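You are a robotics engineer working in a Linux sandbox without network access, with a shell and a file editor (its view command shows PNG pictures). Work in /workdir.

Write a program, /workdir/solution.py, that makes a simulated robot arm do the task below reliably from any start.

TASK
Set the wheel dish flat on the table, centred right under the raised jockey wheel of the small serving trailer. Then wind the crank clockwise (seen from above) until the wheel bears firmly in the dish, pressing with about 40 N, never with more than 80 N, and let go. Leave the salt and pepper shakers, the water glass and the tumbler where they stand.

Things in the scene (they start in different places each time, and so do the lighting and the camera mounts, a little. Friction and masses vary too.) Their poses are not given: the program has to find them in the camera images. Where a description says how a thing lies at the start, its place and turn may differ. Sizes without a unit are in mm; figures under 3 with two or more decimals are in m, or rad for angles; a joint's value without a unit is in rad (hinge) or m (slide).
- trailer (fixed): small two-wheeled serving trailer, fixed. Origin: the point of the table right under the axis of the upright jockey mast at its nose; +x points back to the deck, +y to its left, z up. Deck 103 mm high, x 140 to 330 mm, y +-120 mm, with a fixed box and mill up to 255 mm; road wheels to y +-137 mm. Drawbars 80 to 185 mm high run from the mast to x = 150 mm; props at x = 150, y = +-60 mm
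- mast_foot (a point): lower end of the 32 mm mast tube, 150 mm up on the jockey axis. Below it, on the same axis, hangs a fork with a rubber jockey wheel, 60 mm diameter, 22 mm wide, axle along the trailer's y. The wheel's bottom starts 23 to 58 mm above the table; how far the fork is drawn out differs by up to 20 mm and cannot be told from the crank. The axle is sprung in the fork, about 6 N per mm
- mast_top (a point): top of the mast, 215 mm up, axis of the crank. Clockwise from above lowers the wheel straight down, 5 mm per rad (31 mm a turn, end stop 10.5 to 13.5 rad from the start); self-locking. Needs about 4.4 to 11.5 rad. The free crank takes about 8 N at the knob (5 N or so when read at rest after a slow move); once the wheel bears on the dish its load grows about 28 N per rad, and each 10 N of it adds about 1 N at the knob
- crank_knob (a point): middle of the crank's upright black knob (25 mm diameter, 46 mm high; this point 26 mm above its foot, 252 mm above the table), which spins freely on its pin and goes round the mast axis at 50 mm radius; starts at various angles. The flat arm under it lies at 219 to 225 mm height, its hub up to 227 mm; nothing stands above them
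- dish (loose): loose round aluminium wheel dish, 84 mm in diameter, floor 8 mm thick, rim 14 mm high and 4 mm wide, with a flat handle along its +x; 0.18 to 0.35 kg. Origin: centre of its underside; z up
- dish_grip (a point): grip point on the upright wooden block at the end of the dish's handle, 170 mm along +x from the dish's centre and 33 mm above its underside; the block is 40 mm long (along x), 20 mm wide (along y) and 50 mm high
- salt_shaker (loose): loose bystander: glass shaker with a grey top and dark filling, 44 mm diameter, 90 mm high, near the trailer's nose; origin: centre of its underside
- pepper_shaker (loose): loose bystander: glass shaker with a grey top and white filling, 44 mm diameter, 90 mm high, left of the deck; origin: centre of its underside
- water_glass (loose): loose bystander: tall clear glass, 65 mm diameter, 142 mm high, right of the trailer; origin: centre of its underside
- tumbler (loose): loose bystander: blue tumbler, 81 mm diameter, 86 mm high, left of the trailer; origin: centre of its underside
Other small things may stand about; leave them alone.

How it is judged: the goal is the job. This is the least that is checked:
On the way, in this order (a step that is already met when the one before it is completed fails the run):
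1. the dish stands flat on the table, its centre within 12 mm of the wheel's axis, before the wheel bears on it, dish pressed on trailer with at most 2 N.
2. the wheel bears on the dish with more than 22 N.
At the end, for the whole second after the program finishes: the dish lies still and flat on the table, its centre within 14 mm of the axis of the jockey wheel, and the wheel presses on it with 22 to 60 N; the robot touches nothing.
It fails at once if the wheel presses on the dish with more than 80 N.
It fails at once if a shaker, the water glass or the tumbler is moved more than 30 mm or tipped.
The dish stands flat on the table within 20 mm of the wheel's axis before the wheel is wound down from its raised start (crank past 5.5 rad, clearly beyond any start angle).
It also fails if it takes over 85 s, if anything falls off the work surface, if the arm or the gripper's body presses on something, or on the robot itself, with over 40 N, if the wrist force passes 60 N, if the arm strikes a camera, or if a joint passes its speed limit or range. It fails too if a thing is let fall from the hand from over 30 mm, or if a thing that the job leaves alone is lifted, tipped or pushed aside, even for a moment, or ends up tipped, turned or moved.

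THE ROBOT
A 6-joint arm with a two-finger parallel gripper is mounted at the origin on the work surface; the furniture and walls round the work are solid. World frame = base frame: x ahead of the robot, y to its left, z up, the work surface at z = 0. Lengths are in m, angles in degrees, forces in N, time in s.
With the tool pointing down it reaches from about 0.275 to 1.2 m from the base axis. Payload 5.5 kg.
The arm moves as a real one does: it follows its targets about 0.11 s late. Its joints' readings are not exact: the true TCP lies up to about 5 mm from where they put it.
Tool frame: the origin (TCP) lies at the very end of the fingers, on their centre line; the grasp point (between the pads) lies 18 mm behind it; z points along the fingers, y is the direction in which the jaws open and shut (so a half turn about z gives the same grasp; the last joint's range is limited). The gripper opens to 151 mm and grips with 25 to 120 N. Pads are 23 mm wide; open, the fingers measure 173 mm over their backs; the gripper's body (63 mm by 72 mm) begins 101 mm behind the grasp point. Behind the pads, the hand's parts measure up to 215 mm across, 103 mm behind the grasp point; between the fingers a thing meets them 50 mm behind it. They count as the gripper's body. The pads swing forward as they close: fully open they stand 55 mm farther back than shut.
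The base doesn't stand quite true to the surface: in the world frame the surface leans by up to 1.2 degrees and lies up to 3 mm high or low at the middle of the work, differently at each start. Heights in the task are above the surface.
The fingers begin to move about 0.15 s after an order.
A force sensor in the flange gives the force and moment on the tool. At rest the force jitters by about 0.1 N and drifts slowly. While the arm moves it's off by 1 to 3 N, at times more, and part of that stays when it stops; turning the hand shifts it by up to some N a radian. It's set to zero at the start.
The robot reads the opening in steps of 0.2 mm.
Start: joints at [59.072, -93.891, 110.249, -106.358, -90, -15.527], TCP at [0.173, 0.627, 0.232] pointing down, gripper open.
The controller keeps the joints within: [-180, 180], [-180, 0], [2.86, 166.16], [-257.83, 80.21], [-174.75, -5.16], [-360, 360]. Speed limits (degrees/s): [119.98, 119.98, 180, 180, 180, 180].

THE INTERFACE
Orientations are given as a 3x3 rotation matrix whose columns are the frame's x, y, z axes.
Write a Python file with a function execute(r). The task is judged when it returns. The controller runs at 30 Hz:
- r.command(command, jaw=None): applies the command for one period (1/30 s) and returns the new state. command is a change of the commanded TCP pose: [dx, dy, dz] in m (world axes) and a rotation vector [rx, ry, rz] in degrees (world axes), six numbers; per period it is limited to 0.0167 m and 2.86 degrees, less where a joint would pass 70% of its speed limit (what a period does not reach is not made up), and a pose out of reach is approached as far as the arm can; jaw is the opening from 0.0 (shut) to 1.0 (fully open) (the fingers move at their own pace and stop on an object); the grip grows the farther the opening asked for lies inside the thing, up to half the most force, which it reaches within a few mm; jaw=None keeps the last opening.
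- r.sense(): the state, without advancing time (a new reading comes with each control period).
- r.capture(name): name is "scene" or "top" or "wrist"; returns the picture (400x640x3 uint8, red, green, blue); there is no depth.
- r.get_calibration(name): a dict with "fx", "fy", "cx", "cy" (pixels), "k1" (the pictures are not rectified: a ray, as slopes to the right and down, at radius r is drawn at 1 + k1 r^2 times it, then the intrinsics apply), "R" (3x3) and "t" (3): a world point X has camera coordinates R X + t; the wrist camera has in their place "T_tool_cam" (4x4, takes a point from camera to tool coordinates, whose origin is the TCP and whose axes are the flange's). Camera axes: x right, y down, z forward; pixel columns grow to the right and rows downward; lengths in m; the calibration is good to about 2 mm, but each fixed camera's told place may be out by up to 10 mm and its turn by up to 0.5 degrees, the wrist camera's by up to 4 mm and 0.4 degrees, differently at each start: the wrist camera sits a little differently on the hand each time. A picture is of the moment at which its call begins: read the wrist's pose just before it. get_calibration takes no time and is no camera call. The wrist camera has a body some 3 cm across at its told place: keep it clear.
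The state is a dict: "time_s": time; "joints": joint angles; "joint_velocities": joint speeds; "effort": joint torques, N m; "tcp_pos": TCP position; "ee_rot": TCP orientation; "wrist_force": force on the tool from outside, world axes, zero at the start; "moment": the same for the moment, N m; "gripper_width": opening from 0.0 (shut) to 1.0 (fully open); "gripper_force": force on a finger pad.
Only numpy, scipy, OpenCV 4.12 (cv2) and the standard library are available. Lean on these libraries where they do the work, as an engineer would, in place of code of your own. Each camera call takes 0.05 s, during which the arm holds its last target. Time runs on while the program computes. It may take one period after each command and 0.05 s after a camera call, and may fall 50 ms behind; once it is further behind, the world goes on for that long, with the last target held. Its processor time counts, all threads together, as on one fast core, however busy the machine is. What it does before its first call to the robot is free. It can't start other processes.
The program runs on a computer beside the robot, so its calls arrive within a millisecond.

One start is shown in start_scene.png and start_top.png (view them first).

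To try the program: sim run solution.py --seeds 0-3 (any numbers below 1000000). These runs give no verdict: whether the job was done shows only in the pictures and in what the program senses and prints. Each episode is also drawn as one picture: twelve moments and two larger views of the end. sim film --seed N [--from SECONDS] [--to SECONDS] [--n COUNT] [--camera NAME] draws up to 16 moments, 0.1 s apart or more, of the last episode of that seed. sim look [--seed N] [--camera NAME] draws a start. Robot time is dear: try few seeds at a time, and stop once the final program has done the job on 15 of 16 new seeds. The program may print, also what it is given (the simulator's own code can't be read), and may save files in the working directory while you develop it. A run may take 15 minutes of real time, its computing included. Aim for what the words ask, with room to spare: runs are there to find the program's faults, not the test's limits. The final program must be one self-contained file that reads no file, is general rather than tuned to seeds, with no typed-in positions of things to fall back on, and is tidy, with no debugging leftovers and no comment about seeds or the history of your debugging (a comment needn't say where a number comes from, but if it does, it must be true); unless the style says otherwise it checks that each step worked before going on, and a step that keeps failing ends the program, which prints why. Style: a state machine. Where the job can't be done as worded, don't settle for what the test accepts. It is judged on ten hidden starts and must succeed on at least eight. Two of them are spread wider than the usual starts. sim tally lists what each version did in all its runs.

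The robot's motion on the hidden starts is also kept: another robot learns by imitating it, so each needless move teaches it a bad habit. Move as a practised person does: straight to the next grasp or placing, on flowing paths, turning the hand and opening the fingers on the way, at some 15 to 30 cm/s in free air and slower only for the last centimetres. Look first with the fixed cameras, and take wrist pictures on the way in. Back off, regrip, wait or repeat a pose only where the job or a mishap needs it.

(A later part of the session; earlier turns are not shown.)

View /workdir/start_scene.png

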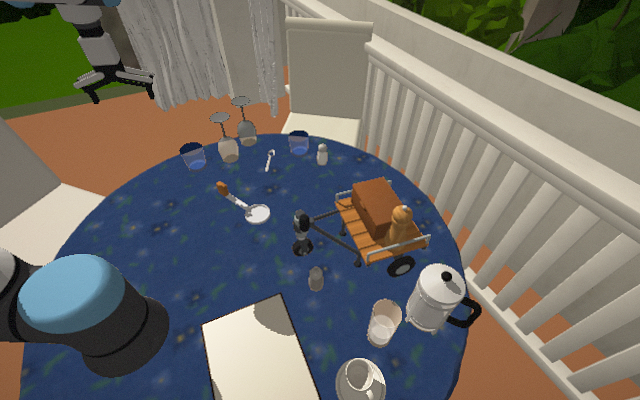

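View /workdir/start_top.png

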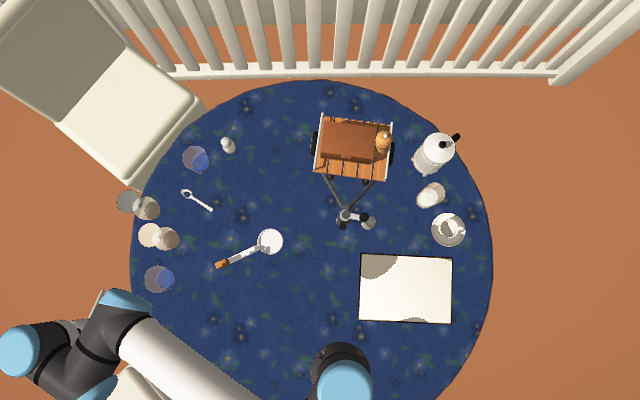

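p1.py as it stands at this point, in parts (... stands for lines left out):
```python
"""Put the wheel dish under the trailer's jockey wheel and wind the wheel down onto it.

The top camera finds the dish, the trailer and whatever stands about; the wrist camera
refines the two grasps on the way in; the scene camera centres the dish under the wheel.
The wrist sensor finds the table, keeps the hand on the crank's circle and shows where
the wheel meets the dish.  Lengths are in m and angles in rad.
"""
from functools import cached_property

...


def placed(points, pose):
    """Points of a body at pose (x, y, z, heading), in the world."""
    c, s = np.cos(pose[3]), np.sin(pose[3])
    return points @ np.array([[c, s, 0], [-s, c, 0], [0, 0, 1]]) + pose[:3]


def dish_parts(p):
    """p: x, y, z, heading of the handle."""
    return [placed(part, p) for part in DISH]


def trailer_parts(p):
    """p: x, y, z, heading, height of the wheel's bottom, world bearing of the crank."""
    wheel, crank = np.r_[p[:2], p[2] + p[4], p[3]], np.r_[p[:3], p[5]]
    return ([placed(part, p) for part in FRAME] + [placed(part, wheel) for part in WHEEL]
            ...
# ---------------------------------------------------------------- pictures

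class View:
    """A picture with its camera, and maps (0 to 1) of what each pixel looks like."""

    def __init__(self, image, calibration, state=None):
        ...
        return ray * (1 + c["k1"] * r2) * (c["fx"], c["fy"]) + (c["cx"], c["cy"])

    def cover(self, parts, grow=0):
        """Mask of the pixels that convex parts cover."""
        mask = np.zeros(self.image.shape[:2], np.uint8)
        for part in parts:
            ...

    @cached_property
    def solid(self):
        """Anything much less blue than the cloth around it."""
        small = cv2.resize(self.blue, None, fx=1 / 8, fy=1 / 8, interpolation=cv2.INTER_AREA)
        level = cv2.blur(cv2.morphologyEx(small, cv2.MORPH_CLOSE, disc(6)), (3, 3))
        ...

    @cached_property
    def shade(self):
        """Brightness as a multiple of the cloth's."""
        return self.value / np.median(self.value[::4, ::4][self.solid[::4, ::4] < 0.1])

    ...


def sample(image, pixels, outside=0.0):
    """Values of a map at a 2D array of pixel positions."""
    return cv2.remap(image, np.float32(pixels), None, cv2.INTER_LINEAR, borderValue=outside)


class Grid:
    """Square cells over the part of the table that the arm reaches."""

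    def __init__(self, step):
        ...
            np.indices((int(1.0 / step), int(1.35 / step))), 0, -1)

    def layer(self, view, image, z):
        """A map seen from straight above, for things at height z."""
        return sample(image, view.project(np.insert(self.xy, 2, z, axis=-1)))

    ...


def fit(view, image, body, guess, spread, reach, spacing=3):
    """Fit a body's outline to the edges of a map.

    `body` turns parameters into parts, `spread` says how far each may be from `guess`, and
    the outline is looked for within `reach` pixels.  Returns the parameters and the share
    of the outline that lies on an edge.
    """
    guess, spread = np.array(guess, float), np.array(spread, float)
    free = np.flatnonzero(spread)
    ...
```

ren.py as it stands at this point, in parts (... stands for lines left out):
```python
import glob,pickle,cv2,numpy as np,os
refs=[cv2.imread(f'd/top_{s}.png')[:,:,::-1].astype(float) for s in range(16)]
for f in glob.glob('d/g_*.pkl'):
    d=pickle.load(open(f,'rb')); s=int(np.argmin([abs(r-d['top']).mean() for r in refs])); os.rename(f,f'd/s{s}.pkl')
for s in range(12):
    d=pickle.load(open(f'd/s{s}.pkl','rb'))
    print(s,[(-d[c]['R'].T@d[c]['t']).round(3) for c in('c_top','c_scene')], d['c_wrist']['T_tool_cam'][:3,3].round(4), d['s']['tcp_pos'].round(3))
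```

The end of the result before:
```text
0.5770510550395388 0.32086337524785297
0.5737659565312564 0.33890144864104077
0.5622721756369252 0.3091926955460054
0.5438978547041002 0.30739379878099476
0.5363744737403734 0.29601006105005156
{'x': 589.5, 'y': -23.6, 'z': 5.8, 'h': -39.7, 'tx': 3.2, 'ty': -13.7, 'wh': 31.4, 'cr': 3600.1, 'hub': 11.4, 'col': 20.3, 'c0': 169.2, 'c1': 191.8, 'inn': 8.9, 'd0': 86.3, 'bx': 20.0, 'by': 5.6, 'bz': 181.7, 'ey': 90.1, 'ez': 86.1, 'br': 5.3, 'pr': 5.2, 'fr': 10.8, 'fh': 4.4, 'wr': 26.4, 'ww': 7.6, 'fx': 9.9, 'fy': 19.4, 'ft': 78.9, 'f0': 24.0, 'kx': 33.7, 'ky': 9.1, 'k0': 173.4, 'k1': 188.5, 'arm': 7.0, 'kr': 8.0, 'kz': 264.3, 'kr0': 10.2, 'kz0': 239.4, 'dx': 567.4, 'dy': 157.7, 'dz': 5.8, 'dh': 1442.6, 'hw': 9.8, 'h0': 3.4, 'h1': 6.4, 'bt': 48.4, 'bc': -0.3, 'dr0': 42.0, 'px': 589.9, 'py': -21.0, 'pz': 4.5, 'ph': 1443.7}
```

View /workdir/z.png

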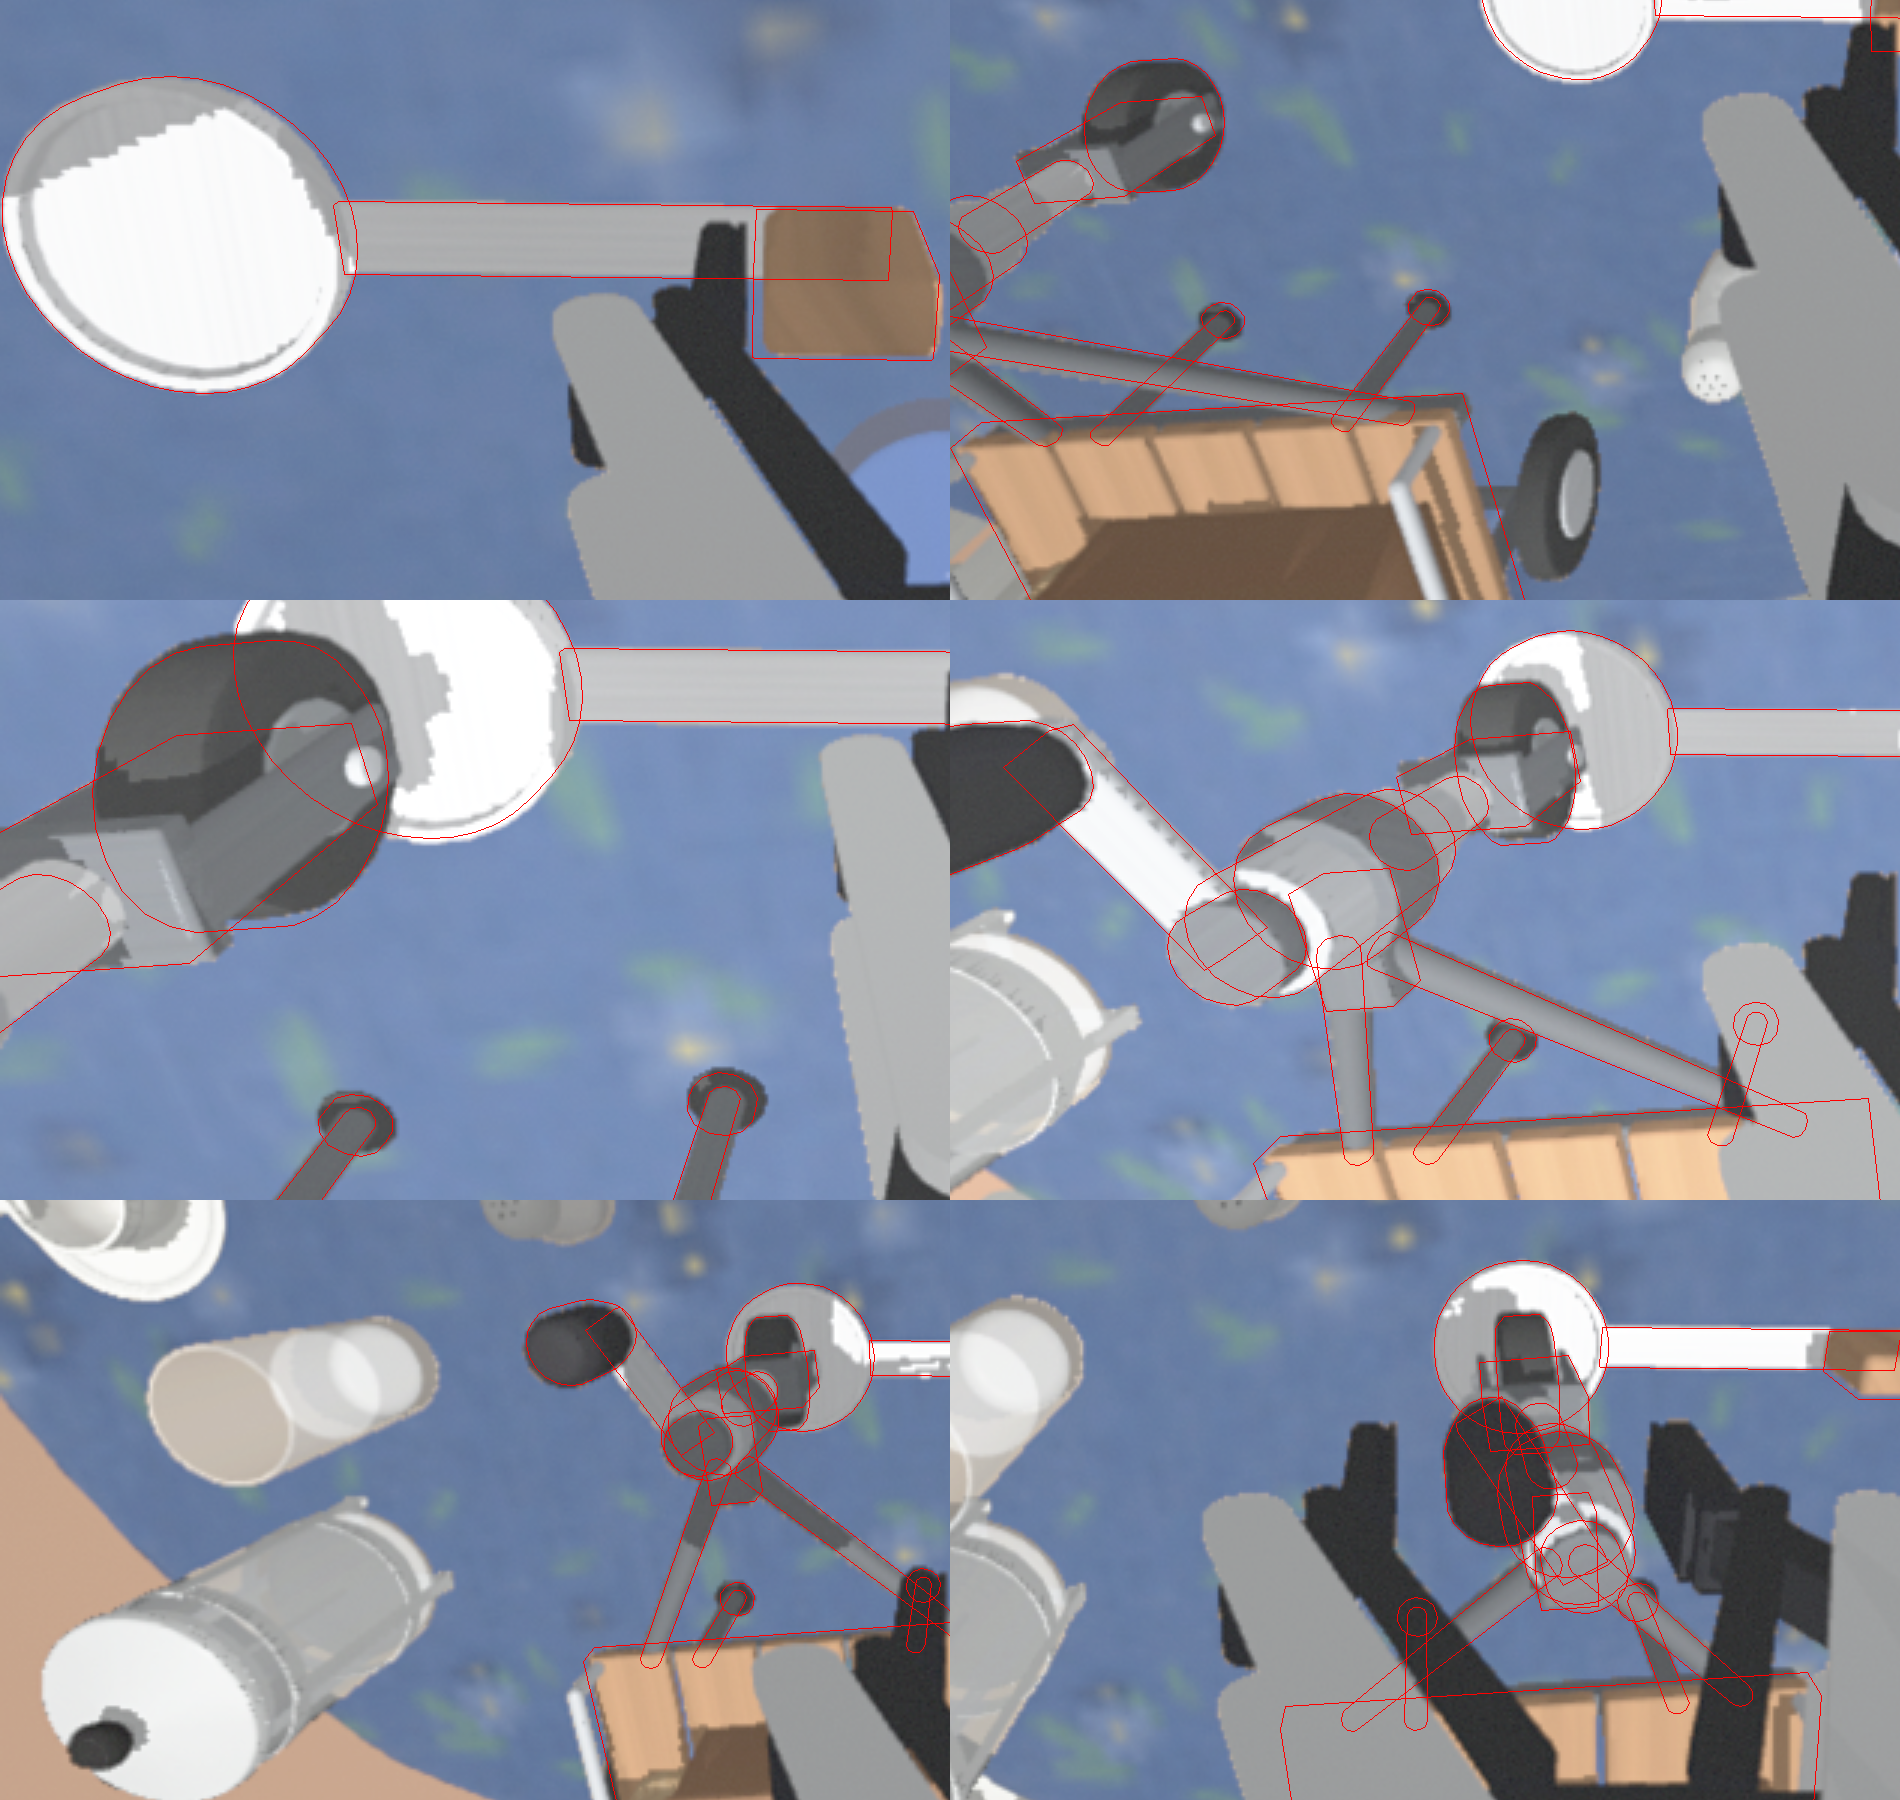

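```bash
cd /workdir; cat > solution.py <<'E'
"""Put the wheel dish under the trailer's jockey wheel and wind the wheel down onto it.

The top camera finds the dish, the trailer and whatever stands about; the wrist camera
refines the two grasps on the way in; the scene camera centres the dish under the wheel.
The wrist sensor finds the table, keeps the hand on the crank's circle and shows where
the wheel meets the dish.  Lengths are in m and angles in rad unless noted.
"""
from collections import Counter, namedtuple
from functools import cached_property
from itertools import product

import cv2
import numpy as np
from scipy import ndimage
from scipy.interpolate import BPoly
from scipy.optimize import least_squares
from scipy.spatial.transform import Rotation

cv2.setNumThreads(1)

DT = 1 / 30
UP = np.array([0.0, 0.0, 1.0])
FULL_OPENING = 0.151
TRIES = 3

BLOCK_X = 0.170            # dish centre to the middle of its wooden block
BLOCK_GRIP_Z = 0.019       # TCP above the table when it holds the block
WHEEL_ZONE = 0.085         # nearer to the mast than this, the dish stays on the table
CENTRED = 0.004            # the dish is nudged if it stands farther from the axis
STILL_CENTRED = 0.009      # once let go, it is fetched again if it stands farther

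CRANK_RADIUS = 0.050
KNOB_WIDTH = 0.025
KNOB_OPENING = 0.054
KNOB_GRIP_Z = 0.239        # TCP above the table when it holds the knob
WIND_SPEED = 1.7           # rad/s
MOST_TURN = 12.5
WANTED_LOAD = 40.0         # N on the dish
LOAD_PER_RAD = 28.0
LOAD_PER_EFFORT = 10.0     # N on the dish for each extra N at the knob

YIELD = 2e-5               # m per N and period by which the hand gives way
MOST_FORCE = 40.0

# A way to hold the block: hand's turn from the handle, block's width, opening on the way in.
Grasp = namedtuple("Grasp", "turn width opening")
BY_THE_ENDS = Grasp(np.pi / 2, 0.040, 0.056)
BY_THE_SIDES = Grasp(0.0, 0.020, 0.038)


class Setback(Exception):
    """A step did not work; `retry` is the state to go on from, or None to give up."""

    def __init__(self, why, retry=None):
        super().__init__(why)
        self.retry = retry


# ---------------------------------------------------------------- geometry

def unit(angle):
    return np.stack([np.cos(angle), np.sin(angle)], -1)


def bearing(v):
    return np.arctan2(v[..., 1], v[..., 0])


def wrap(angle):
    return (angle + np.pi) % (2 * np.pi) - np.pi


def smoothstep(u):
    u = np.clip(u, 0.0, 1.0)
    return u * u * (3 - 2 * u)


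def bezier(*points, n=60):
    return BPoly(np.array(points)[:, None], [0, 1])(np.linspace(0, 1, n))


def arc_length(points):
    return np.r_[0, np.cumsum(np.linalg.norm(np.diff(points, axis=0), axis=1))]


def placed(points, pose):
    """Points of a body at pose (x, y, z, heading), in the world."""
    c, s = np.cos(pose[3]), np.sin(pose[3])
    return points @ np.array([[c, s, 0], [-s, c, 0], [0, 0, 1]]) + pose[:3]


def circle_centre(xy, guess):
    """Centre of the crank's circle through the points."""
    return least_squares(lambda c: np.linalg.norm(xy - c, axis=1) - CRANK_RADIUS, guess,
                         method="lm").x


# Bodies are lists of convex parts, each a cloud of corner points, given here in mm.

def box(xs, ys, zs):
    return np.array(list(product(xs, ys, zs))) / 1000


def rod(a, b, radius, n=20):
    a, b = np.array(a, float), np.array(b, float)
    across = np.linalg.svd((b - a)[None])[2][1:]
    ring = radius * unit(np.arange(n) * 2 * np.pi / n) @ across
    return np.vstack([a + ring, b + ring]) / 1000


def post(x, y, radius, z0, z1, n=20):
    return rod((x, y, z0), (x, y, z1), radius, n)


DISH = [post(0, 0, 42, 0, 14, 40), box((40, 185), (-10, 10), (3, 7)),
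        box((150.5, 189.5), (-10, 10), (8, 51))]
PROPS = [part for y in (60, -60) for part in (post(150, y, 5, 0, 90, 10), post(150, y, 11, 0, 4, 12))]
FRAME = PROPS + [post(0, 0, 12, 215, 227), post(0, 0, 16, 150, 215), post(0, 0, 21, 168, 191),
                 post(0, 0, 10, 100, 150), box((0, 33), (-9, 9), (173, 188)),
                 rod((20, 6, 181), (150, 90, 86), 5.5, 10), rod((20, -6, 181), (150, -90, 86), 5.5, 10),
                 box((140, 330), (-120, 120), (88, 103))]
WHEEL = [np.vstack([rod((0, -11, 30), (0, 11, 30), 26.5, 28), rod((0, -8, 30), (0, 8, 30), 30, 28)]),
         box((-10, 10), (-19, 19), (24, 78))]
KNOB = np.vstack([post(0, 0, 12.5, 238, 264), post(0, 0, 10, 226, 227), post(0, 0, 8, 271, 272)])
CRANK = [box((0, 55), (-7, 7), (219, 225)), KNOB + (CRANK_RADIUS, 0, 0)]
REAR = [box((195, 300), (-138, 138), (0, 85)), box((140, 335), (-124, 124), (85, 140)),
        box((190, 330), (-120, 120), (103, 255))]
TUMBLER = np.vstack([post(0, 0, 32, 0, 1, 28), post(0, 0, 40.5, 85, 86, 28)])


def dish_parts(p):
    """p: x, y, z, heading of the handle."""
    return [placed(part, p) for part in DISH]


def trailer_parts(p):
    """p: x, y, z, heading, height of the wheel's bottom, world bearing of the crank."""
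    wheel, crank = np.r_[p[:2], p[2] + p[4], p[3]], np.r_[p[:3], p[5]]
    return ([placed(part, p) for part in FRAME] + [placed(part, wheel) for part in WHEEL]
            + [placed(part, crank) for part in CRANK])


def knob_parts(p):
    """p: the point of the table under the knob."""
    return [KNOB + p]


def hand_parts(state):
    """Pads, finger links and body of the gripper, for openings up to about 60 mm."""
    half = state["gripper_width"] * FULL_OPENING * 500
    parts = [box((-32, 32), (-36, 36), (-200, -119))]
    for side in (1, -1):
        parts += [box((-12, 12), (side * half, side * (half + 11)), (-42, 0)),
                  np.vstack([box((-14, 14), (side * (half + 4), side * (half + 18)), (-42,)),
                             box((-20, 20), (side * (half + 16), side * (half + 33)), (-62,)),
                             box((-20, 20), (side * 6, side * 34), (-140,))])]
    return [part @ state["ee_rot"].T + state["tcp_pos"] for part in parts]


# ---------------------------------------------------------------- pictures

def disc(radius):
    return cv2.getStructuringElement(cv2.MORPH_ELLIPSE, (2 * radius + 1,) * 2)


def sample(image, pixels, outside=0.0):
    """Values of a map at a 2D array of pixel positions."""
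    return cv2.remap(image, np.float32(pixels), None, cv2.INTER_LINEAR, borderValue=outside)


class View:
    """A picture with its camera, and maps (0 to 1) of what each pixel looks like."""

    def __init__(self, image, calibration, state):
        self.image, self.calibration, self.state = image, calibration, state
        if "T_tool_cam" in calibration:
            mount = np.asarray(calibration["T_tool_cam"])
            self.R = (state["ee_rot"] @ mount[:3, :3]).T
            self.t = -self.R @ (state["tcp_pos"] + state["ee_rot"] @ mount[:3, 3])
        else:
            self.R, self.t = np.asarray(calibration["R"]), np.asarray(calibration["t"])

    def project(self, points):
        c = self.calibration
        p = points @ self.R.T + self.t
        ray = p[..., :2] / np.maximum(p[..., 2:], 0.02)
        r2 = np.minimum(ray[..., :1] ** 2 + ray[..., 1:] ** 2, 2.0)
        return ray * (1 + c["k1"] * r2) * (c["fx"], c["fy"]) + (c["cx"], c["cy"])

    def cover(self, parts, grow=0):
        """Mask of the pixels that convex parts cover."""
        mask = np.zeros(self.image.shape[:2], np.uint8)
        for part in parts:
            hull = cv2.convexHull(np.int32(np.round(self.project(part) * 16)))
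            cv2.fillConvexPoly(mask, hull, 1, shift=4)
        return cv2.dilate(mask, disc(grow))

    @cached_property
    def hand(self):
        return self.cover(hand_parts(self.state), 5)

    @cached_property
    def rgb(self):
        return cv2.split(cv2.GaussianBlur(np.float32(self.image), (3, 3), 0.6))

    @cached_property
    def value(self):
        return np.maximum(np.maximum(self.rgb[0], self.rgb[1]), self.rgb[2])

    @cached_property
    def blue(self):
        return (self.rgb[2] - self.rgb[0]) / (self.value + 20)

    @cached_property
    def solid(self):
        """Anything much less blue than the cloth around it."""
        small = cv2.resize(self.blue, None, fx=1 / 8, fy=1 / 8, interpolation=cv2.INTER_AREA)
        level = cv2.blur(cv2.morphologyEx(small, cv2.MORPH_CLOSE, disc(6)), (3, 3))
        level = cv2.resize(np.maximum(level, 0.28), self.blue.shape[::-1])
        return np.clip(2.1 - 3.2 * self.blue / level, 0, 1)

    @cached_property
    def cloth(self):
        return 1 - self.solid

    @cached_property
    def wood(self):
        return np.clip(-5 * self.blue - 0.7, 0, 1)

    @cached_property
    def shade(self):
        """Brightness as a multiple of the cloth's."""
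        return self.value / np.median(self.value[::4, ::4][self.solid[::4, ::4] < 0.1])

    @cached_property
    def metal(self):
        return self.solid * (1 - self.wood) * np.clip(2.5 * self.shade - 1.5, 0, 1)

    @cached_property
    def black(self):
        return np.clip(2.4 - 4 * self.shade, 0, 1) * self.solid

    @cached_property
    def glass(self):
        """The wall of a blue glass: still bluish, but redder than the cloth."""
        tint = (self.rgb[0] + 5) / (self.rgb[1] + 5)
        tint -= cv2.medianBlur(np.uint8(np.clip(tint * 200, 0, 255)), 61) / np.float32(200)
        return np.clip(8 * tint, 0, 1) * np.clip(self.blue * 20 + 1.5, 0, 1)

    @cached_property
    def pale_blue(self):
        """The bottom of a blue glass."""
        return np.clip(4 * (self.shade - 1), 0, 1) * np.clip(self.blue * 10 - 0.8, 0, 1)


class Grid:
    """Square cells over the part of the table that the arm reaches."""

    def __init__(self, step):
        self.step, self.corner = step, np.array([0.1, -0.6])
        self.xy = self.corner + step * np.moveaxis(
            np.indices((int(1.0 / step), int(1.35 / step))), 0, -1)

    def layer(self, view, image, z):
        """A map seen from straight above, for things at height z."""
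        return sample(image, view.project(np.insert(self.xy, 2, z, axis=-1)))

    def footprint(self, parts):
        mask = np.zeros(self.xy.shape[:2], np.uint8)
        for part in parts:
            cells = (part[:, :2] - self.corner)[:, ::-1] / self.step
            cv2.fillConvexPoly(mask, cv2.convexHull(np.int32(np.round(cells * 16))), 1, shift=4)
        return mask

    def read(self, field, xy):
        cells = np.moveaxis((xy - self.corner) / self.step, -1, 0)
        return ndimage.map_coordinates(field, cells, order=1, mode="nearest")


def arc(radius, degrees):
    return list(radius * unit(np.radians(degrees)))


def mirrored(*points):
    return [(x, side * y) for x, y in points for side in (1, -1)]


# What a thing looks like from above: groups of (map, height, [(x, y), ...]), in mm.
DISH_LOOK = [("metal", 10, arc(30, range(0, 360, 60))),
             ("metal", 10, [(65, 0), (95, 0), (125, 0)]),
             ("wood", 50, [(162, 0), (178, 0)]),
             ("cloth", 10, arc(56, range(60, 301, 48))),
             ("cloth", 10, mirrored((80, 26), (125, 26), (175, 34)))]
TRAILER_LOOK = [("wood", 103, mirrored((156, 12), (156, 55), (156, 98), (240, 40))),
                ("cloth", 103, mirrored((122, 105), (165, 145)) + [(115, 0)]),
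                ("solid", 135, mirrored((60, 31), (85, 47), (110, 63))),
                ("cloth", 135, mirrored((60, 60), (85, 75)) + [(85, 0)]),
                ("solid", 190, arc(9, range(0, 360, 90)))]
TUMBLER_LOOK = [("glass", 86, arc(36, range(0, 360, 30))),
                ("pale_blue", 8, arc(20, range(0, 360, 45)))]


def match(view, look, grid, headings):
    """For each heading, a map of how well (0 to 1) the look fits at each cell."""
    rows, cols = grid.xy.shape[:2]
    pad = int(0.3 / grid.step)
    layers = [np.pad(cv2.GaussianBlur(grid.layer(view, getattr(view, name), z / 1000), (3, 3), 0.5),
                     pad) / (len(points) * len(look)) for name, z, points in look]
    scores = np.zeros((len(headings), rows, cols), np.float32)
    for score, heading in zip(scores, headings):
        to_cells = np.array([unit(heading), unit(heading + np.pi / 2)]) / 1000 / grid.step
        for layer, (_, _, points) in zip(layers, look):
            for i, j in np.rint(np.array(points) @ to_cells).astype(int) + pad:
                score += layer[i:i + rows, j:j + cols]
    return scores


def search(view, look):
    """Rough pose (x, y, 0, heading) of the best match, and its score."""
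    grid, headings = Grid(0.007), np.radians(np.arange(-180, 180, 4))
    scores = match(view, look, grid, headings)
    k, i, j = np.unravel_index(np.argmax(scores), scores.shape)
    return np.r_[grid.xy[i, j], 0.0, headings[k]], scores[k, i, j]


def outline(view, parts, hidden):
    """Visible points of a body's outline: corner pairs, shares between them, pixels, normals."""
    pixels = view.project(np.vstack(parts))
    a, b, share, first = [], [], [], 0
    for part in parts:
        hull = first + cv2.convexHull(np.float32(pixels[first:first + len(part)]),
                                      returnPoints=False)[:, 0]
        hull = np.r_[hull, hull[0]]
        ends = arc_length(pixels[hull])
        where = np.interp(np.arange(1.0, ends[-1], max(2.0, ends[-1] / 150)), ends, range(len(hull)))
        edge = where.astype(int)
        a.append(hull[edge])
        b.append(hull[edge + 1])
        share.append(where - edge)
        first += len(part)
    a, b, share = np.concatenate(a), np.concatenate(b), np.concatenate(share)[:, None]
    side = pixels[b] - pixels[a]
    normal = np.c_[side[:, 1], -side[:, 0]] / np.linalg.norm(side, axis=1, keepdims=True)
    at = pixels[a] + share * side
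    keep = sample(view.cover(parts) | hidden, (at + 2.5 * normal)[None], 1)[0] == 0
    return a[keep], b[keep], share[keep], at[keep], normal[keep]


def fit(view, image, body, guess, spread, reach, hidden=0):
    """Fit a body's outline to the edges of a map.

    `body` turns parameters into parts, `spread` says how far each may be from `guess`, and
    the outline is looked for within `reach` pixels.  Returns the parameters and the share
    of the visible outline that lies on an edge.
    """
    guess, spread = np.array(guess, float), np.array(spread, float)
    free = np.flatnonzero(spread)
    p = guess.copy()
    for attempt, depth in enumerate((4.0, 3.0, 2.0)):
        a, b, share, at, normal = outline(view, body(p), hidden)
        if len(at) < 15:
            return guess, 0.0
        if attempt == 0:
            steps = np.linspace(-reach, reach, 2 * min(reach, 10) + 1)
            shifts = np.array(list(product(steps, steps)))[:, None]
            contrast = (sample(image, at + shifts - 2 * normal)
                        - sample(image, at + shifts + 2 * normal)).mean(1)
            at = at + shifts[np.argmax(contrast - 0.05 * (shifts[:, 0] ** 2).sum(1) / reach ** 2)]
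        offsets = np.arange(-depth - 1, depth + 1.01, 0.5)
        profile = sample(image, at[:, None] + offsets[:, None] * normal[:, None], np.nan)
        drop = np.nan_to_num(profile[:, :-4] - profile[:, 4:])
        weight = np.maximum(drop - 0.6 * drop.max(1, keepdims=True), 0) + 1e-9
        edge = at + normal * (weight @ offsets[2:-2] / weight.sum(1))[:, None]
        seen = drop.max(1) > 0.5
        if seen.sum() < 15:
            return guess, 0.0

        def misfit(q):
            corners = np.vstack(body(q))
            points = corners[a] + share * (corners[b] - corners[a])
            return ((view.project(points) - edge) * normal).sum(1)[seen]

        # Linear about p; the last unknown is how far all edges seem to lie outside the body.
        here = misfit(p)
        slopes = [(misfit(p + 0.01 * step) - here) / 0.01 for step in np.diag(spread)[free]]
        system = np.vstack([np.stack(slopes + [np.full(len(here), 0.5)], 1), np.eye(len(free) + 1)])
        offset = np.r_[here, (p - guess)[free] / spread[free], 0.0]
        result = least_squares(lambda x: system @ x + offset, np.linalg.lstsq(system, -offset)[0],
                               lambda x: system.copy(), loss="soft_l1", f_scale=0.5, max_nfev=12)
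        p[free] += result.x[:-1] * spread[free]
    return p, np.sum(np.abs(result.fun[:len(here)]) < 1.2) / len(at)


def find_crank(sightings):
    """World bearing of the crank, from (view, trailer) pairs: a black knob on a bright arm."""
    angles = np.radians(np.arange(0, 360, 3))
    knob, arm = post(50, 0, 7, 244, 266, 6), box((20, 26, 32), (-3, 3), (225,))
    score = 0
    for view, trailer in sightings:
        for image, points, weight in ((view.black, knob, 1.0), (view.metal, arm, 0.6)):
            pixels = view.project(np.array([placed(points, np.r_[trailer[:3], a]) for a in angles]))
            score = score + weight * sample(image, pixels).mean(1)
    return angles[np.argmax(ndimage.gaussian_filter1d(score, 2, mode="wrap"))]


def find_tumblers(top):
    """Places of the blue glasses, which hardly show as solid things against the cloth."""
    grid = Grid(0.004)
    score = match(top, TUMBLER_LOOK, grid, [0.0])[0]
    peaks = (score == ndimage.maximum_filter(score, 21)) & (score > 0.55)
    either = np.maximum(top.glass, top.pale_blue)
    return [fit(top, either, lambda p: [TUMBLER + p], np.r_[xy, 0], (0.004, 0.004, 0), 2)[0]
            for xy in grid.xy[peaks][:6]]


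def survey(top, scene):
    """The dish and the trailer as the top camera has them, and the trailer as the scene camera does."""
    dish, dish_score = search(top, DISH_LOOK)
    trailer, trailer_score = search(top, TRAILER_LOOK)
    if dish_score < 0.75 or trailer_score < 0.75:
        raise Setback(f"the {'dish' if dish_score < 0.75 else 'trailer'} is not to be seen", "look")

    def frame(p):
        return trailer_parts(np.r_[p, 0.04, 0])[:-len(CRANK)]

    trailer, _ = fit(top, top.solid, frame, trailer, (0.01, 0.01, 0, 0.05), 3)
    side_on, _ = fit(scene, scene.solid, frame, trailer, (0.015, 0.015, 0, 0.02), 12)
    crank = find_crank([(top, trailer), (scene, side_on)])
    trailer, _ = fit(top, top.solid, trailer_parts, np.r_[trailer, 0.04, crank],
                     (0.005, 0.005, 0, 0.02, 0, 0.1), 1)
    side_on, quality = fit(scene, scene.solid, trailer_parts, np.r_[side_on, trailer[4:]],
                           (0.008, 0.008, 0.005, 0.015, 0.012, 0.1), 1)
    if quality < 0.3:
        raise Setback("the scene camera does not show the trailer", "look")
    dish, _ = fit(top, top.solid, dish_parts, dish, (0.01, 0.01, 0, 0.05), 3,
                  top.cover(trailer_parts(trailer), 1))
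    return dish, trailer, side_on


# ---------------------------------------------------------------- planning

class Table:
    """Room left by the things on the table, as the top camera has them."""

    def __init__(self, top, dish, trailer):
        self.grid = grid = Grid(0.003)
        self.mast = trailer[:2]
        rear = [placed(part, trailer) for part in REAR]
        known = top.cover(dish_parts(dish) + trailer_parts(trailer) + rear, 3)
        others = np.uint8(top.solid > 0.6) & (1 - known)
        _, labels, stats, _ = cv2.connectedComponentsWithStats(others)
        others &= stats[labels, cv2.CC_STAT_AREA] >= 25
        stout = cv2.morphologyEx(others, cv2.MORPH_OPEN, disc(3))
        standing = grid.layer(top, stout, 0.005) & grid.layer(top, stout, 0.05)
        standing |= grid.footprint([TUMBLER + p for p in find_tumblers(top)])
        lying = grid.layer(top, others & (1 - cv2.dilate(stout, disc(2))), 0.005)
        legs = grid.footprint([placed(part, trailer) for part in PROPS] + rear[:1])
        body = grid.footprint(trailer_parts(trailer) + rear)
        self.dish_room = self.distances(standing | lying | legs)
        self.hand_room = self.distances(standing | body)

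    def distances(self, taken):
        return self.grid.step * (ndimage.distance_transform_edt(1 - taken)
                                 - ndimage.distance_transform_edt(taken) - 0.5)

    def hand_clearance(self, grasp, centres, headings):
        """Room round the finger links, which reach 33 mm beyond the pads, at the dish's block."""
        edge = np.array([p for p in product((-1, 0, 1), np.linspace(-1, 1, 7)) if max(np.abs(p)) == 1])
        edge = edge * (0.021, grasp.opening / 2 + 0.033)
        blocks, yaws = centres + BLOCK_X * unit(headings), headings + grasp.turn
        points = (blocks[..., None, :] + edge[:, :1] * unit(yaws)[..., None, :]
                  + edge[:, 1:] * unit(yaws + np.pi / 2)[..., None, :])
        return self.grid.read(self.hand_room, points).min(-1)

    def dish_clearance(self, centres, headings):
        along = np.array([0, 0.06, 0.09, 0.12, 0.15, 0.18])
        points = centres[..., None, :] + along[:, None] * unit(headings)[..., None, :]
        return (self.grid.read(self.dish_room, points) - np.where(along, 0.012, 0.042)).min(-1)

    def choose_grasp(self, dish):
        """By the ends, which bears the dish's weight best, unless something is in the way."""
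        ends, sides = (self.hand_clearance(grasp, dish[:2], dish[3])
                       for grasp in (BY_THE_ENDS, BY_THE_SIDES))
        if max(ends, sides) < -0.002:
            raise Setback("there is no room for the hand at the dish's block")
        return BY_THE_ENDS if ends >= min(sides, 0.014) else BY_THE_SIDES

    def route(self, dish, grasp):
        """Centres and headings that take the dish to the mast by a short way with room to spare."""
        start, span = dish[:2], self.mast - dish[:2]
        across = unit(bearing(span) + np.pi / 2)
        bends = (0, 0.03, -0.03, 0.07, -0.07, 0.13, -0.13)
        curves = np.array([bezier(start, start + span / 3 + a * across,
                                  start + 2 * span / 3 + b * across, self.mast, n=30)
                           for a, b in product(bends, bends)])
        turns = np.radians(np.arange(-80, 81, 10))
        headings = dish[3] + turns[:, None] * smoothstep(np.linspace(0, 1.25, 30))
        centres, headings = np.broadcast_arrays(curves[:, None], headings[None, :, :, None])
        headings = headings[..., 0]
        room = np.minimum(self.hand_clearance(grasp, centres, headings),
                          self.dish_clearance(centres, headings))
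        lack = np.maximum(0.025 - room, 0) ** 2
        length = np.array([arc_length(curve)[-1] for curve in curves])
        cost = length[:, None] + 0.1 * np.abs(turns) + 500 * (lack.max(-1) + lack.mean(-1))
        best = np.unravel_index(np.argmin(cost), cost.shape)
        if room[best].min() < min(room[best][0], 0.002) - 0.004:
            raise Setback("there is no free way for the dish to the wheel")
        return centres[best], headings[best]


def timed(path, speed):
    """Poses (x, y, z, yaw), one a period, along a path with a speed limit at each point."""
    along = arc_length(path * (1, 1, 1, 0.15)) + 1e-9 * np.arange(len(path))
    steps = np.diff(along)
    speed = np.broadcast_to(speed, len(path)).astype(float)
    speed[1:] = np.minimum(speed[1:], 1.15 * steps / (np.abs(np.diff(path[:, 3])) + 1e-12))
    speed[[0, -1]] = 0.01
    speed = np.sqrt((speed ** 2 + 2 * 0.7 * np.abs(along[:, None] - along)).min(1))
    times = np.r_[0, np.cumsum(2 * steps / (speed[1:] + speed[:-1]))]
    ticks = np.arange(-2, times[-1] / DT + 3) * DT
    poses = np.stack([np.interp(ticks, times, column) for column in path.T], 1)
    return ndimage.uniform_filter1d(poses, 5, axis=0, mode="nearest")


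def wheel_contact(turned, effort):
    """Where the effort at the knob leaves its level and starts to climb: (turn, N per rad) or None."""
    recent = turned > max(turned[-1] - 3.0, 0.4)
    turned, effort = turned[recent], effort[recent]
    knees = np.arange(turned[0] + 0.8, turned[-1] - 0.2, 0.02)
    ramps = np.maximum(turned - knees[:, None], 0)
    ramps -= ramps.mean(1, keepdims=True)
    slopes = ramps @ effort / (ramps ** 2).sum(1)
    best = np.argmax(slopes * np.abs(ramps @ effort))
    past = turned[-1] - knees[best]
    if past > 0.5 and slopes[best] > 1.4 and slopes[best] * past > 1.5:
        return knees[best], slopes[best]
    return None


# ---------------------------------------------------------------- the arm

class Arm:
    """The robot with its hand pointing down, commanded by poses (x, y, z, yaw)."""

    def __init__(self, robot):
        self.robot = robot
        self.state = robot.sense()
        self.target = self.pose
        self.rotation = self.state["ee_rot"]
        self.force_zero, self.moment_zero = np.zeros(3), np.zeros(3)

    @property
    def pose(self):
        return np.r_[self.state["tcp_pos"], bearing(self.state["ee_rot"][:, 0])]

    @property
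    def force(self):
        return self.state["wrist_force"] - self.force_zero

    @property
    def moment(self):
        return self.state["moment"] - self.moment_zero

    @property
    def opening(self):
        return self.state["gripper_width"] * FULL_OPENING

    def holds(self, width):
        return self.state["gripper_force"] > 20 and abs(self.opening - width) < 0.007

    def view(self, name):
        state = self.robot.sense()
        return View(self.robot.capture(name), self.robot.get_calibration(name), state)

    def step(self, target, opening=None):
        rotation = Rotation.from_euler("xz", (np.pi, target[3])).as_matrix()
        turn = Rotation.from_matrix(rotation @ self.rotation.T).as_rotvec(degrees=True)
        self.state = self.robot.command(np.r_[target[:3] - self.target[:3], turn],
                                        None if opening is None else opening / FULL_OPENING)
        self.target, self.rotation = np.array(target), rotation

    def move(self, target, speed, opening=None):
        for pose in timed(np.linspace(self.target, target, 40), speed):
            self.step(pose, opening)

    def rise_to(self, z):
        if self.target[2] < z:
            self.move(np.r_[self.target[:2], z, self.target[3]], 0.2)

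    def descend(self, poses, opening, look_at, look):
        """Follow poses that end in a descent round a thing; False if the fingers land on it.

        On passing the height `look_at`, `look` gives a correction of the end pose, which is
        blended in; if it gives None it is asked again a little lower.
        """
        correction, since = None, 0
        apex = np.argmax(poses[:, 2])
        for k, pose in enumerate(poses):
            if correction is not None:
                since += 1
                pose = pose + correction * smoothstep(since / min(10, len(poses) - k + since - 1))
            self.step(pose, opening)
            if k > apex and self.force[2] > 12:
                return False
            if correction is None and k > apex and self.pose[2] < look_at[0]:
                correction, look_at = look(), look_at[1:]
                if correction is None and not look_at:
                    return False
        return correction is not None

    def grip(self, width, give):
        """Zero the sensor, then close gently on a thing, giving way along the axes in `give`."""
        readings = []
        for _ in range(6):
            self.step(self.target, width + 0.012)
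            readings.append(np.r_[self.state["wrist_force"], self.state["moment"]])
        self.force_zero, self.moment_zero = np.split(np.mean(readings[-3:], 0), 2)
        asked, firm = width + 0.012, 0
        for _ in range(45):
            asked = max(asked - 0.0018, 0.0)
            shift = np.clip(YIELD * self.force * give, -0.001, 0.001)
            self.step(self.target + np.r_[shift, 0], asked)
            firm = firm + 1 if self.state["gripper_force"] > 45 else 0
            if firm >= 4:
                break
        self.step(self.target, 0.0)
        return self.holds(width)

    def release(self, opening):
        for _ in range(30):
            self.step(self.target, opening)
            if self.opening > opening - 0.006 and self.state["gripper_force"] < 1:
                return
        raise Setback("the fingers do not open")


# ---------------------------------------------------------------- the job

class Job:
    """The state machine: each state does one step, checks it and names the next state."""

    def __init__(self, robot):
        self.arm = Arm(robot)
        self.table = None          # room round the things, in the top camera's frame
        self.trailer = None        # the trailer in the top camera's frame
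        self.side_on = None        # the trailer in the scene camera's frame
        self.shift = np.zeros(2)   # from the top camera's frame to the arm's
        self.dish = None           # the dish in the arm's frame
        self.mast = None           # the wheel's axis in the arm's frame
        self.crank = None          # world bearing of the crank
        self.grasp = None
        self.route = None

    def run(self):
        state, setbacks = "look", Counter()
        while state != "done":
            try:
                state = getattr(self, state)()
            except Setback as setback:
                setbacks[state] += 1
                if setback.retry is None or setbacks[state] >= TRIES:
                    print(f"Giving up in {state}: {setback}")
                    self.stand_clear()
                    return
                print(f"Setback in {state}: {setback}")
                state = setback.retry
        print(f"Done after {self.arm.state['time_s']:.1f} s")

    def stand_clear(self):
        arm = self.arm
        if arm.state["gripper_force"] > 1:
            opening = arm.opening + 0.016
            for _ in range(12):
                arm.step(arm.target, opening)
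            arm.rise_to(arm.target[2] + 0.06)

    # -- the dish

    def hand_at(self, dish):
        """Hand poses that go with dish poses."""
        heading = dish[..., 3:]
        return np.concatenate([dish[..., :2] + BLOCK_X * unit(heading[..., 0]),
                               dish[..., 2:3] + BLOCK_GRIP_Z, heading + self.grasp.turn], -1)

    def dish_at(self, hand):
        heading = hand[3] - self.grasp.turn
        return np.r_[hand[:2] - BLOCK_X * unit(heading), hand[2] - BLOCK_GRIP_Z, heading]

    def off_centre(self, dish):
        """From the wheel's axis to the dish, which is at about this pose; None if not seen."""
        scene = self.arm.view("scene")
        guess = np.r_[dish[:2] - self.mast + self.side_on[:2], self.side_on[2], dish[3]]
        seen, quality = fit(scene, scene.solid, lambda p: dish_parts(p)[:2], guess,
                            (0.008, 0.008, 0, 0.01), 4, scene.cover(trailer_parts(self.side_on), 2))
        return seen[:2] - self.side_on[:2] if quality > 0.4 else None

    def look(self):
        top, scene = self.arm.view("top"), self.arm.view("scene")
        self.dish, self.trailer, self.side_on = survey(top, scene)
        self.crank = self.trailer[5]
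        self.table = Table(top, self.dish, self.trailer)
        self.grasp = self.table.choose_grasp(self.dish)
        self.route = self.table.route(self.dish, self.grasp)
        return "reach_dish"

    def reach_dish(self):
        arm = self.arm
        arm.rise_to(0.22)
        start, goal = arm.target, self.hand_at(self.dish)
        goal[3] = start[3] + wrap(goal[3] - start[3])
        start_xy, goal_xy = start[:2], goal[:2]
        curve = bezier(start[:3], np.r_[(start_xy + goal_xy) / 2, start[2] + 0.02],
                       np.r_[goal_xy, start[2] + 0.02], np.r_[goal_xy, 0.14])
        along = arc_length(curve)
        yaws = start[3] + (goal[3] - start[3]) * np.minimum(along / along[-1] / 0.9, 1)
        path = np.vstack([np.c_[curve, yaws], np.linspace(np.r_[goal_xy, 0.14, goal[3]], goal, 40)[1:]])

        def look():
            wrist = arm.view("wrist")
            seen, quality = fit(wrist, wrist.solid, dish_parts, self.dish,
                                (0.012, 0.012, 0.004, 0.015), 24, wrist.hand)
            if quality < 0.45:
                return None
            correction = self.hand_at(seen) - self.hand_at(self.dish)
            self.dish = seen
            return correction

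        speed = np.interp(path[:, 2] - goal[2], (0.005, 0.05, 0.16, 0.21), (0.05, 0.13, 0.18, 0.3))
        if not arm.descend(timed(path, speed), self.grasp.opening, (0.19, 0.15, 0.12), look):
            raise Setback("the fingers could not be brought round the block", "reach_dish")
        return "grip_dish"

    def grip_dish(self):
        if not self.arm.grip(self.grasp.width, UP):
            self.arm.release(self.grasp.opening)
            raise Setback("the block is not between the fingers", "reach_dish")
        self.dish = self.dish_at(self.arm.target)
        if self.mast is not None:
            return "centre_dish"
        self.mast = self.trailer[:2] + self.dish[:2] - self.route[0][0]
        return "carry_dish"

    def carry_dish(self):
        """Lift the dish a little, touch down short of the wheel and slide it under."""
        arm = self.arm
        centres, headings = self.route
        path = np.c_[centres - centres[0], np.zeros(len(centres)), headings - headings[0]] + self.dish
        far = np.linalg.norm(path[:, :2] - self.mast, axis=1)
        speed = np.interp(far, (0.02, WHEEL_ZONE, WHEEL_ZONE + 0.06), (0.05, 0.08, 0.2))
        poses = timed(self.hand_at(path), speed)
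        far = np.array([np.linalg.norm(self.dish_at(pose)[:2] - self.mast) for pose in poses])
        gate = np.argmax(far < WHEEL_ZONE)
        sink, landed = 0.012 * DT, gate < 15
        k, pace, z = 0.0, 1.0, arm.target[2]
        correction, since, side_zero = None, 0, None
        while k < len(poses) - 1:
            waiting = not landed and k > gate - 2
            pace = np.clip(pace + (-0.25 if waiting else 0.25), 0, 1)
            k = min(k + pace, len(poses) - 1)
            if landed:
                z += self.ride_table()
            elif k > 10 and arm.force[2] > 3:
                landed, z = True, arm.pose[2]
            else:
                z = min(z + 0.002, poses[0, 2] + min(0.014, sink * (gate - k)), z - sink if waiting else 1)
                if z < poses[0, 2] - 0.02:
                    raise Setback("the table is not felt under the dish")
            pose = np.array([np.interp(k, range(len(poses)), column) for column in poses.T])
            pose[2] = z
            if correction is not None:
                since += 1
                pose[:2] += correction * smoothstep(since / min(12, len(poses) - k + since - 1))
            arm.step(pose)
            if not arm.holds(self.grasp.width):
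                raise Setback("the dish has slipped from the fingers")
            if side_zero is None or k < gate:
                side_zero = arm.force[:2]
            if np.linalg.norm(arm.force[:2] - side_zero) > 20 or np.linalg.norm(arm.force) > MOST_FORCE:
                raise Setback("the dish has run into something")
            if correction is None and far[int(k)] < 0.035:
                dish = self.dish_at(arm.pose)
                off = self.off_centre(dish)
                correction = np.zeros(2) if off is None else dish[:2] - off - self.mast
                self.mast = self.mast + correction
        return "centre_dish"

    def ride_table(self):
        """The change of height that keeps the held dish resting lightly on the table."""
        return np.clip(YIELD * (self.arm.force[2] - 1.0), -0.0005, 0.0005)

    def centre_dish(self):
        arm = self.arm
        for _ in range(3):
            arm.step(arm.target + np.r_[self.ride_table() * UP, 0])
        self.dish = self.dish_at(arm.pose)
        off = self.off_centre(self.dish)
        if off is None:
            raise Setback("the dish is not to be seen under the wheel", "centre_dish")
        self.mast = self.dish[:2] - off
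        if np.linalg.norm(off) > CENTRED:
            for pose in timed(np.linspace(arm.target, arm.target - np.r_[off, 0, 0], 10), 0.03):
                arm.step(np.r_[pose[:2], arm.target[2] + self.ride_table(), pose[3]])
            raise Setback(f"the dish stood {1000 * np.linalg.norm(off):.0f} mm off the axis", "centre_dish")
        print(f"Dish set down {1000 * np.linalg.norm(off):.1f} mm from the wheel's axis")
        arm.release(self.grasp.opening)
        return "reach_knob"

    # -- the crank

    def reach_knob(self):
        arm = self.arm
        start, floor = arm.target, self.dish[2]
        knob = np.r_[self.mast + CRANK_RADIUS * unit(self.crank), floor]
        goal = knob + KNOB_GRIP_Z * UP
        clear = np.r_[start[:2], max(start[2] + 0.01, floor + 0.12)]
        over = knob + 0.29 * UP
        lift = np.linspace(start[:3], clear, 20, endpoint=False)
        curve = bezier(clear, np.r_[start[:2], floor + 0.39], knob + 0.38 * UP, over)
        path = np.vstack([lift, curve, np.linspace(over, goal, 20)[1:]])
        speed = np.interp(np.linalg.norm(path - goal, axis=1), (0.005, 0.04, 0.1, 0.16),
                          (0.05, 0.09, 0.15, 0.28))
        poses = timed(np.c_[path, np.full(len(path), start[3])], speed)
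        rising = np.argmax(poses[:, 2] > floor + 0.13)
        for pose in poses[:rising]:
            arm.step(pose)

        def look():
            wrist = arm.view("wrist")
            seen, quality = fit(wrist, wrist.black, knob_parts, knob, (0.008, 0.008, 0), 14, wrist.hand)
            if quality < 0.4:
                return None
            off = self.off_centre(self.dish)
            if off is not None and np.linalg.norm(off) > STILL_CENTRED:
                self.dish[:2] = self.mast + off
                arm.move(np.r_[start[:2], floor + 0.33, start[3]], 0.2)
                raise Setback("the dish moved when it was let go", "reach_dish")
            return np.r_[seen - knob, 0]

        if not arm.descend(poses[rising:], KNOB_OPENING, floor + np.array([0.335, 0.315, 0.3]).tolist(), look):
            arm.rise_to(floor + 0.31)
            raise Setback("the fingers could not be brought round the knob", "reach_knob")
        return "grip_knob"

    def grip_knob(self):
        if not self.arm.grip(KNOB_WIDTH - 0.002, np.ones(3)):
            self.arm.release(KNOB_OPENING)
            self.arm.rise_to(self.dish[2] + 0.31)
            raise Setback("the knob is not between the fingers", "reach_knob")
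        return "wind"

    def wind(self):
        """Wind until the effort starts to climb, and on by the turn that gives the wanted load."""
        arm = self.arm
        angle, z, yaw = self.crank, arm.target[2], arm.target[3]
        centre = arm.target[:2] - CRANK_RADIUS * unit(angle)
        log, speed, left, contact = [], 0.0, np.inf, None
        while left > 0.01:
            speed = min(speed + 5 * DT, WIND_SPEED, np.sqrt(2 * 4 * left))
            angle -= min(speed * DT, left)
            # A pull along the crank's arm means the circle lies wrong: shift it until it eases.
            out = bearing(arm.pose[:2] - centre)
            give = np.clip(YIELD * arm.force[:2] @ unit(out), -0.0005, 0.0005)
            centre = centre + give * (unit(out) + 0.4 * unit(out - np.pi / 2))
            z += 0.75 * YIELD * arm.force[2]
            arm.step(np.r_[centre + CRANK_RADIUS * unit(angle), z, yaw])
            if not arm.holds(KNOB_WIDTH - 0.002):
                raise Setback("the knob has slipped from the fingers")
            if np.linalg.norm(arm.force) > MOST_FORCE:
                raise Setback("the crank is stuck")
            log.append(np.r_[arm.pose[:2], arm.force[:2], -arm.moment[1], arm.moment[0]])
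            if self.crank - angle < 2.5:
                continue
            places, forces, moments = np.split(np.array(log), 3, axis=1)
            axis = circle_centre(places, centre)
            angles = np.unwrap(bearing(places - axis))
            turned = angles[0] - angles
            # The moment is far steadier than the force while the arm moves; the force scales it.
            lever = np.sum(moments * forces) / np.sum(forces ** 2)
            effort = np.sum(moments * unit(angles + np.pi / 2), 1) / lever
            contact = wheel_contact(turned, effort) or contact
            if contact:
                knee, slope = contact
                # Two estimates of the load's growth: the spring's, and what the effort shows.
                rate = LOAD_PER_RAD ** 0.65 * (LOAD_PER_EFFORT * slope) ** 0.35
                lead = wrap(angles[-1] - bearing(arm.target[:2] - axis))
                left = max(knee + WANTED_LOAD / rate - turned[-1] - lead, 0.0)
            elif turned[-1] > MOST_TURN:
                raise Setback("the wheel does not come to bear on the dish")
        for _ in range(3):
            arm.step(arm.target)
        turn = turned[-1] + wrap(angles[-1] - bearing(arm.pose[:2] - axis))
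        print(f"Wheel met the dish after {knee:.2f} rad; wound on {turn - knee:.2f} rad at "
              f"{slope:.1f} N/rad, for about {rate * (turn - knee):.0f} N")
        return "let_go"

    def let_go(self):
        self.arm.release(KNOB_OPENING)
        self.arm.rise_to(self.dish[2] + 0.32)
        return "done"


def execute(r):
    Job(r).run()
E
sed -i 's/floor + np.array(\[0.335, 0.315, 0.3\]).tolist()/tuple(floor + np.array([0.335, 0.315, 0.3]))/' solution.py
cat > t4.py <<'E'
from solution import *
import pickle,time,sys
np.set_printoptions(suppress=True,linewidth=200)
d0=pickle.load(open('d/s0.pkl','rb'))
def draw(v,parts,im,k,col=(255,255,0)):
    for p in parts:
        h=cv2.convexHull(np.int32((v.project(p)+.5)*k)); cv2.polylines(im,[h],1,col,1)
def load(s):
    if s<12: d=pickle.load(open(f'd/s{s}.pkl','rb')); return View(d['top'],d['c_top'],None),View(d['scene'],d['c_scene'],None)
    return View(cv2.imread(f'd/top_{s}.png')[:,:,::-1].copy(),d0['c_top'],None),None
if __name__=='__main__':
  o={};o2=[]
  for s in range(80):
    v,sc=load(s); t=time.process_time()
    if sc: 
        D,T,S=survey(v,sc); print('   scene',(S-T).round(4),S[4].round(4))
        im=cv2.resize(sc.image,None,fx=3,fy=3); draw(sc,trailer_parts(S),im,3,(255,0,0)); c=np.int32(sc.project(np.r_[S[:2],.12])*3); o2.append(im[c[1]-160:c[1]+160,c[0]-120:c[0]+360])
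    else:
        D=search(v,DISH_LOOK)[0];T=search(v,TRAILER_LOOK)[0];T=np.r_[T,.04,0];T[5]=find_crank([(v,T)])
        T=fit(v,v.solid,trailer_parts,T,[.01,.01,0,.05,0,.2],3)[0];D=fit(v,v.solid,dish_parts,D,[.01,.01,0,.05],3)[0]
    t1=time.process_time(); tb=Table(v,D,T); t2=time.process_time()
    try:
        g=tb.choose_grasp(D); c,h=tb.route(D,g)
    except Setback as e: print(s,'FAIL',e); g=BY_THE_ENDS;c=D[None,:2];h=D[3:]
    t3=time.process_time(); U=find_tumblers(v)
    print(s,'A' if g.turn==0 else 'B',np.round([1e3*tb.hand_clearance(x,D[:2],D[3]) for x in(BY_THE_ENDS,BY_THE_SIDES)]),'route',round(1e3*tb.hand_clearance(g,c,h).min()),round(1e3*tb.dish_clearance(c,h).min()),'turn',round(np.degrees(h[-1]-h[0])),len(U),np.round([t1-t,t2-t1,t3-t2],2))
    im=cv2.resize(v.image,None,fx=2,fy=2); draw(v,[placed(CRANK[1],np.r_[T[:3],T[5]])]+[TUMBLER+u for u in U],im,2,(255,0,0))
    for k in range(0,len(c),7): draw(v,dish_parts(np.r_[c[k],0,h[k]]),im,2,(0,255,0))
    for f,col in((tb.hand_room,(255,255,0)),(tb.dish_room,(255,0,255))):
        for p in np.int32((v.project(np.insert(tb.grid.xy[(f<0)&(f>-.006)],2,0,axis=1))+.5)*2): 
            if 0<=p[0]<1280 and 0<=p[1]<800: im[p[1],p[0]]=col
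    o[s]=im[200:600,300:780]
  sel=[1,2,5,11,12,20,35,38,39,41,43,44,49,70,72,74]
  cv2.imwrite('z.png',np.vstack([np.hstack([o[s] for s in sel[i*4:i*4+4]]) for i in range(4)])[:,:,::-1])
  cv2.imwrite('z2.png',np.vstack([np.hstack(o2[i*4:i*4+4]) for i in range(3)])[:,:,::-1])
E
python3 t4.py
```

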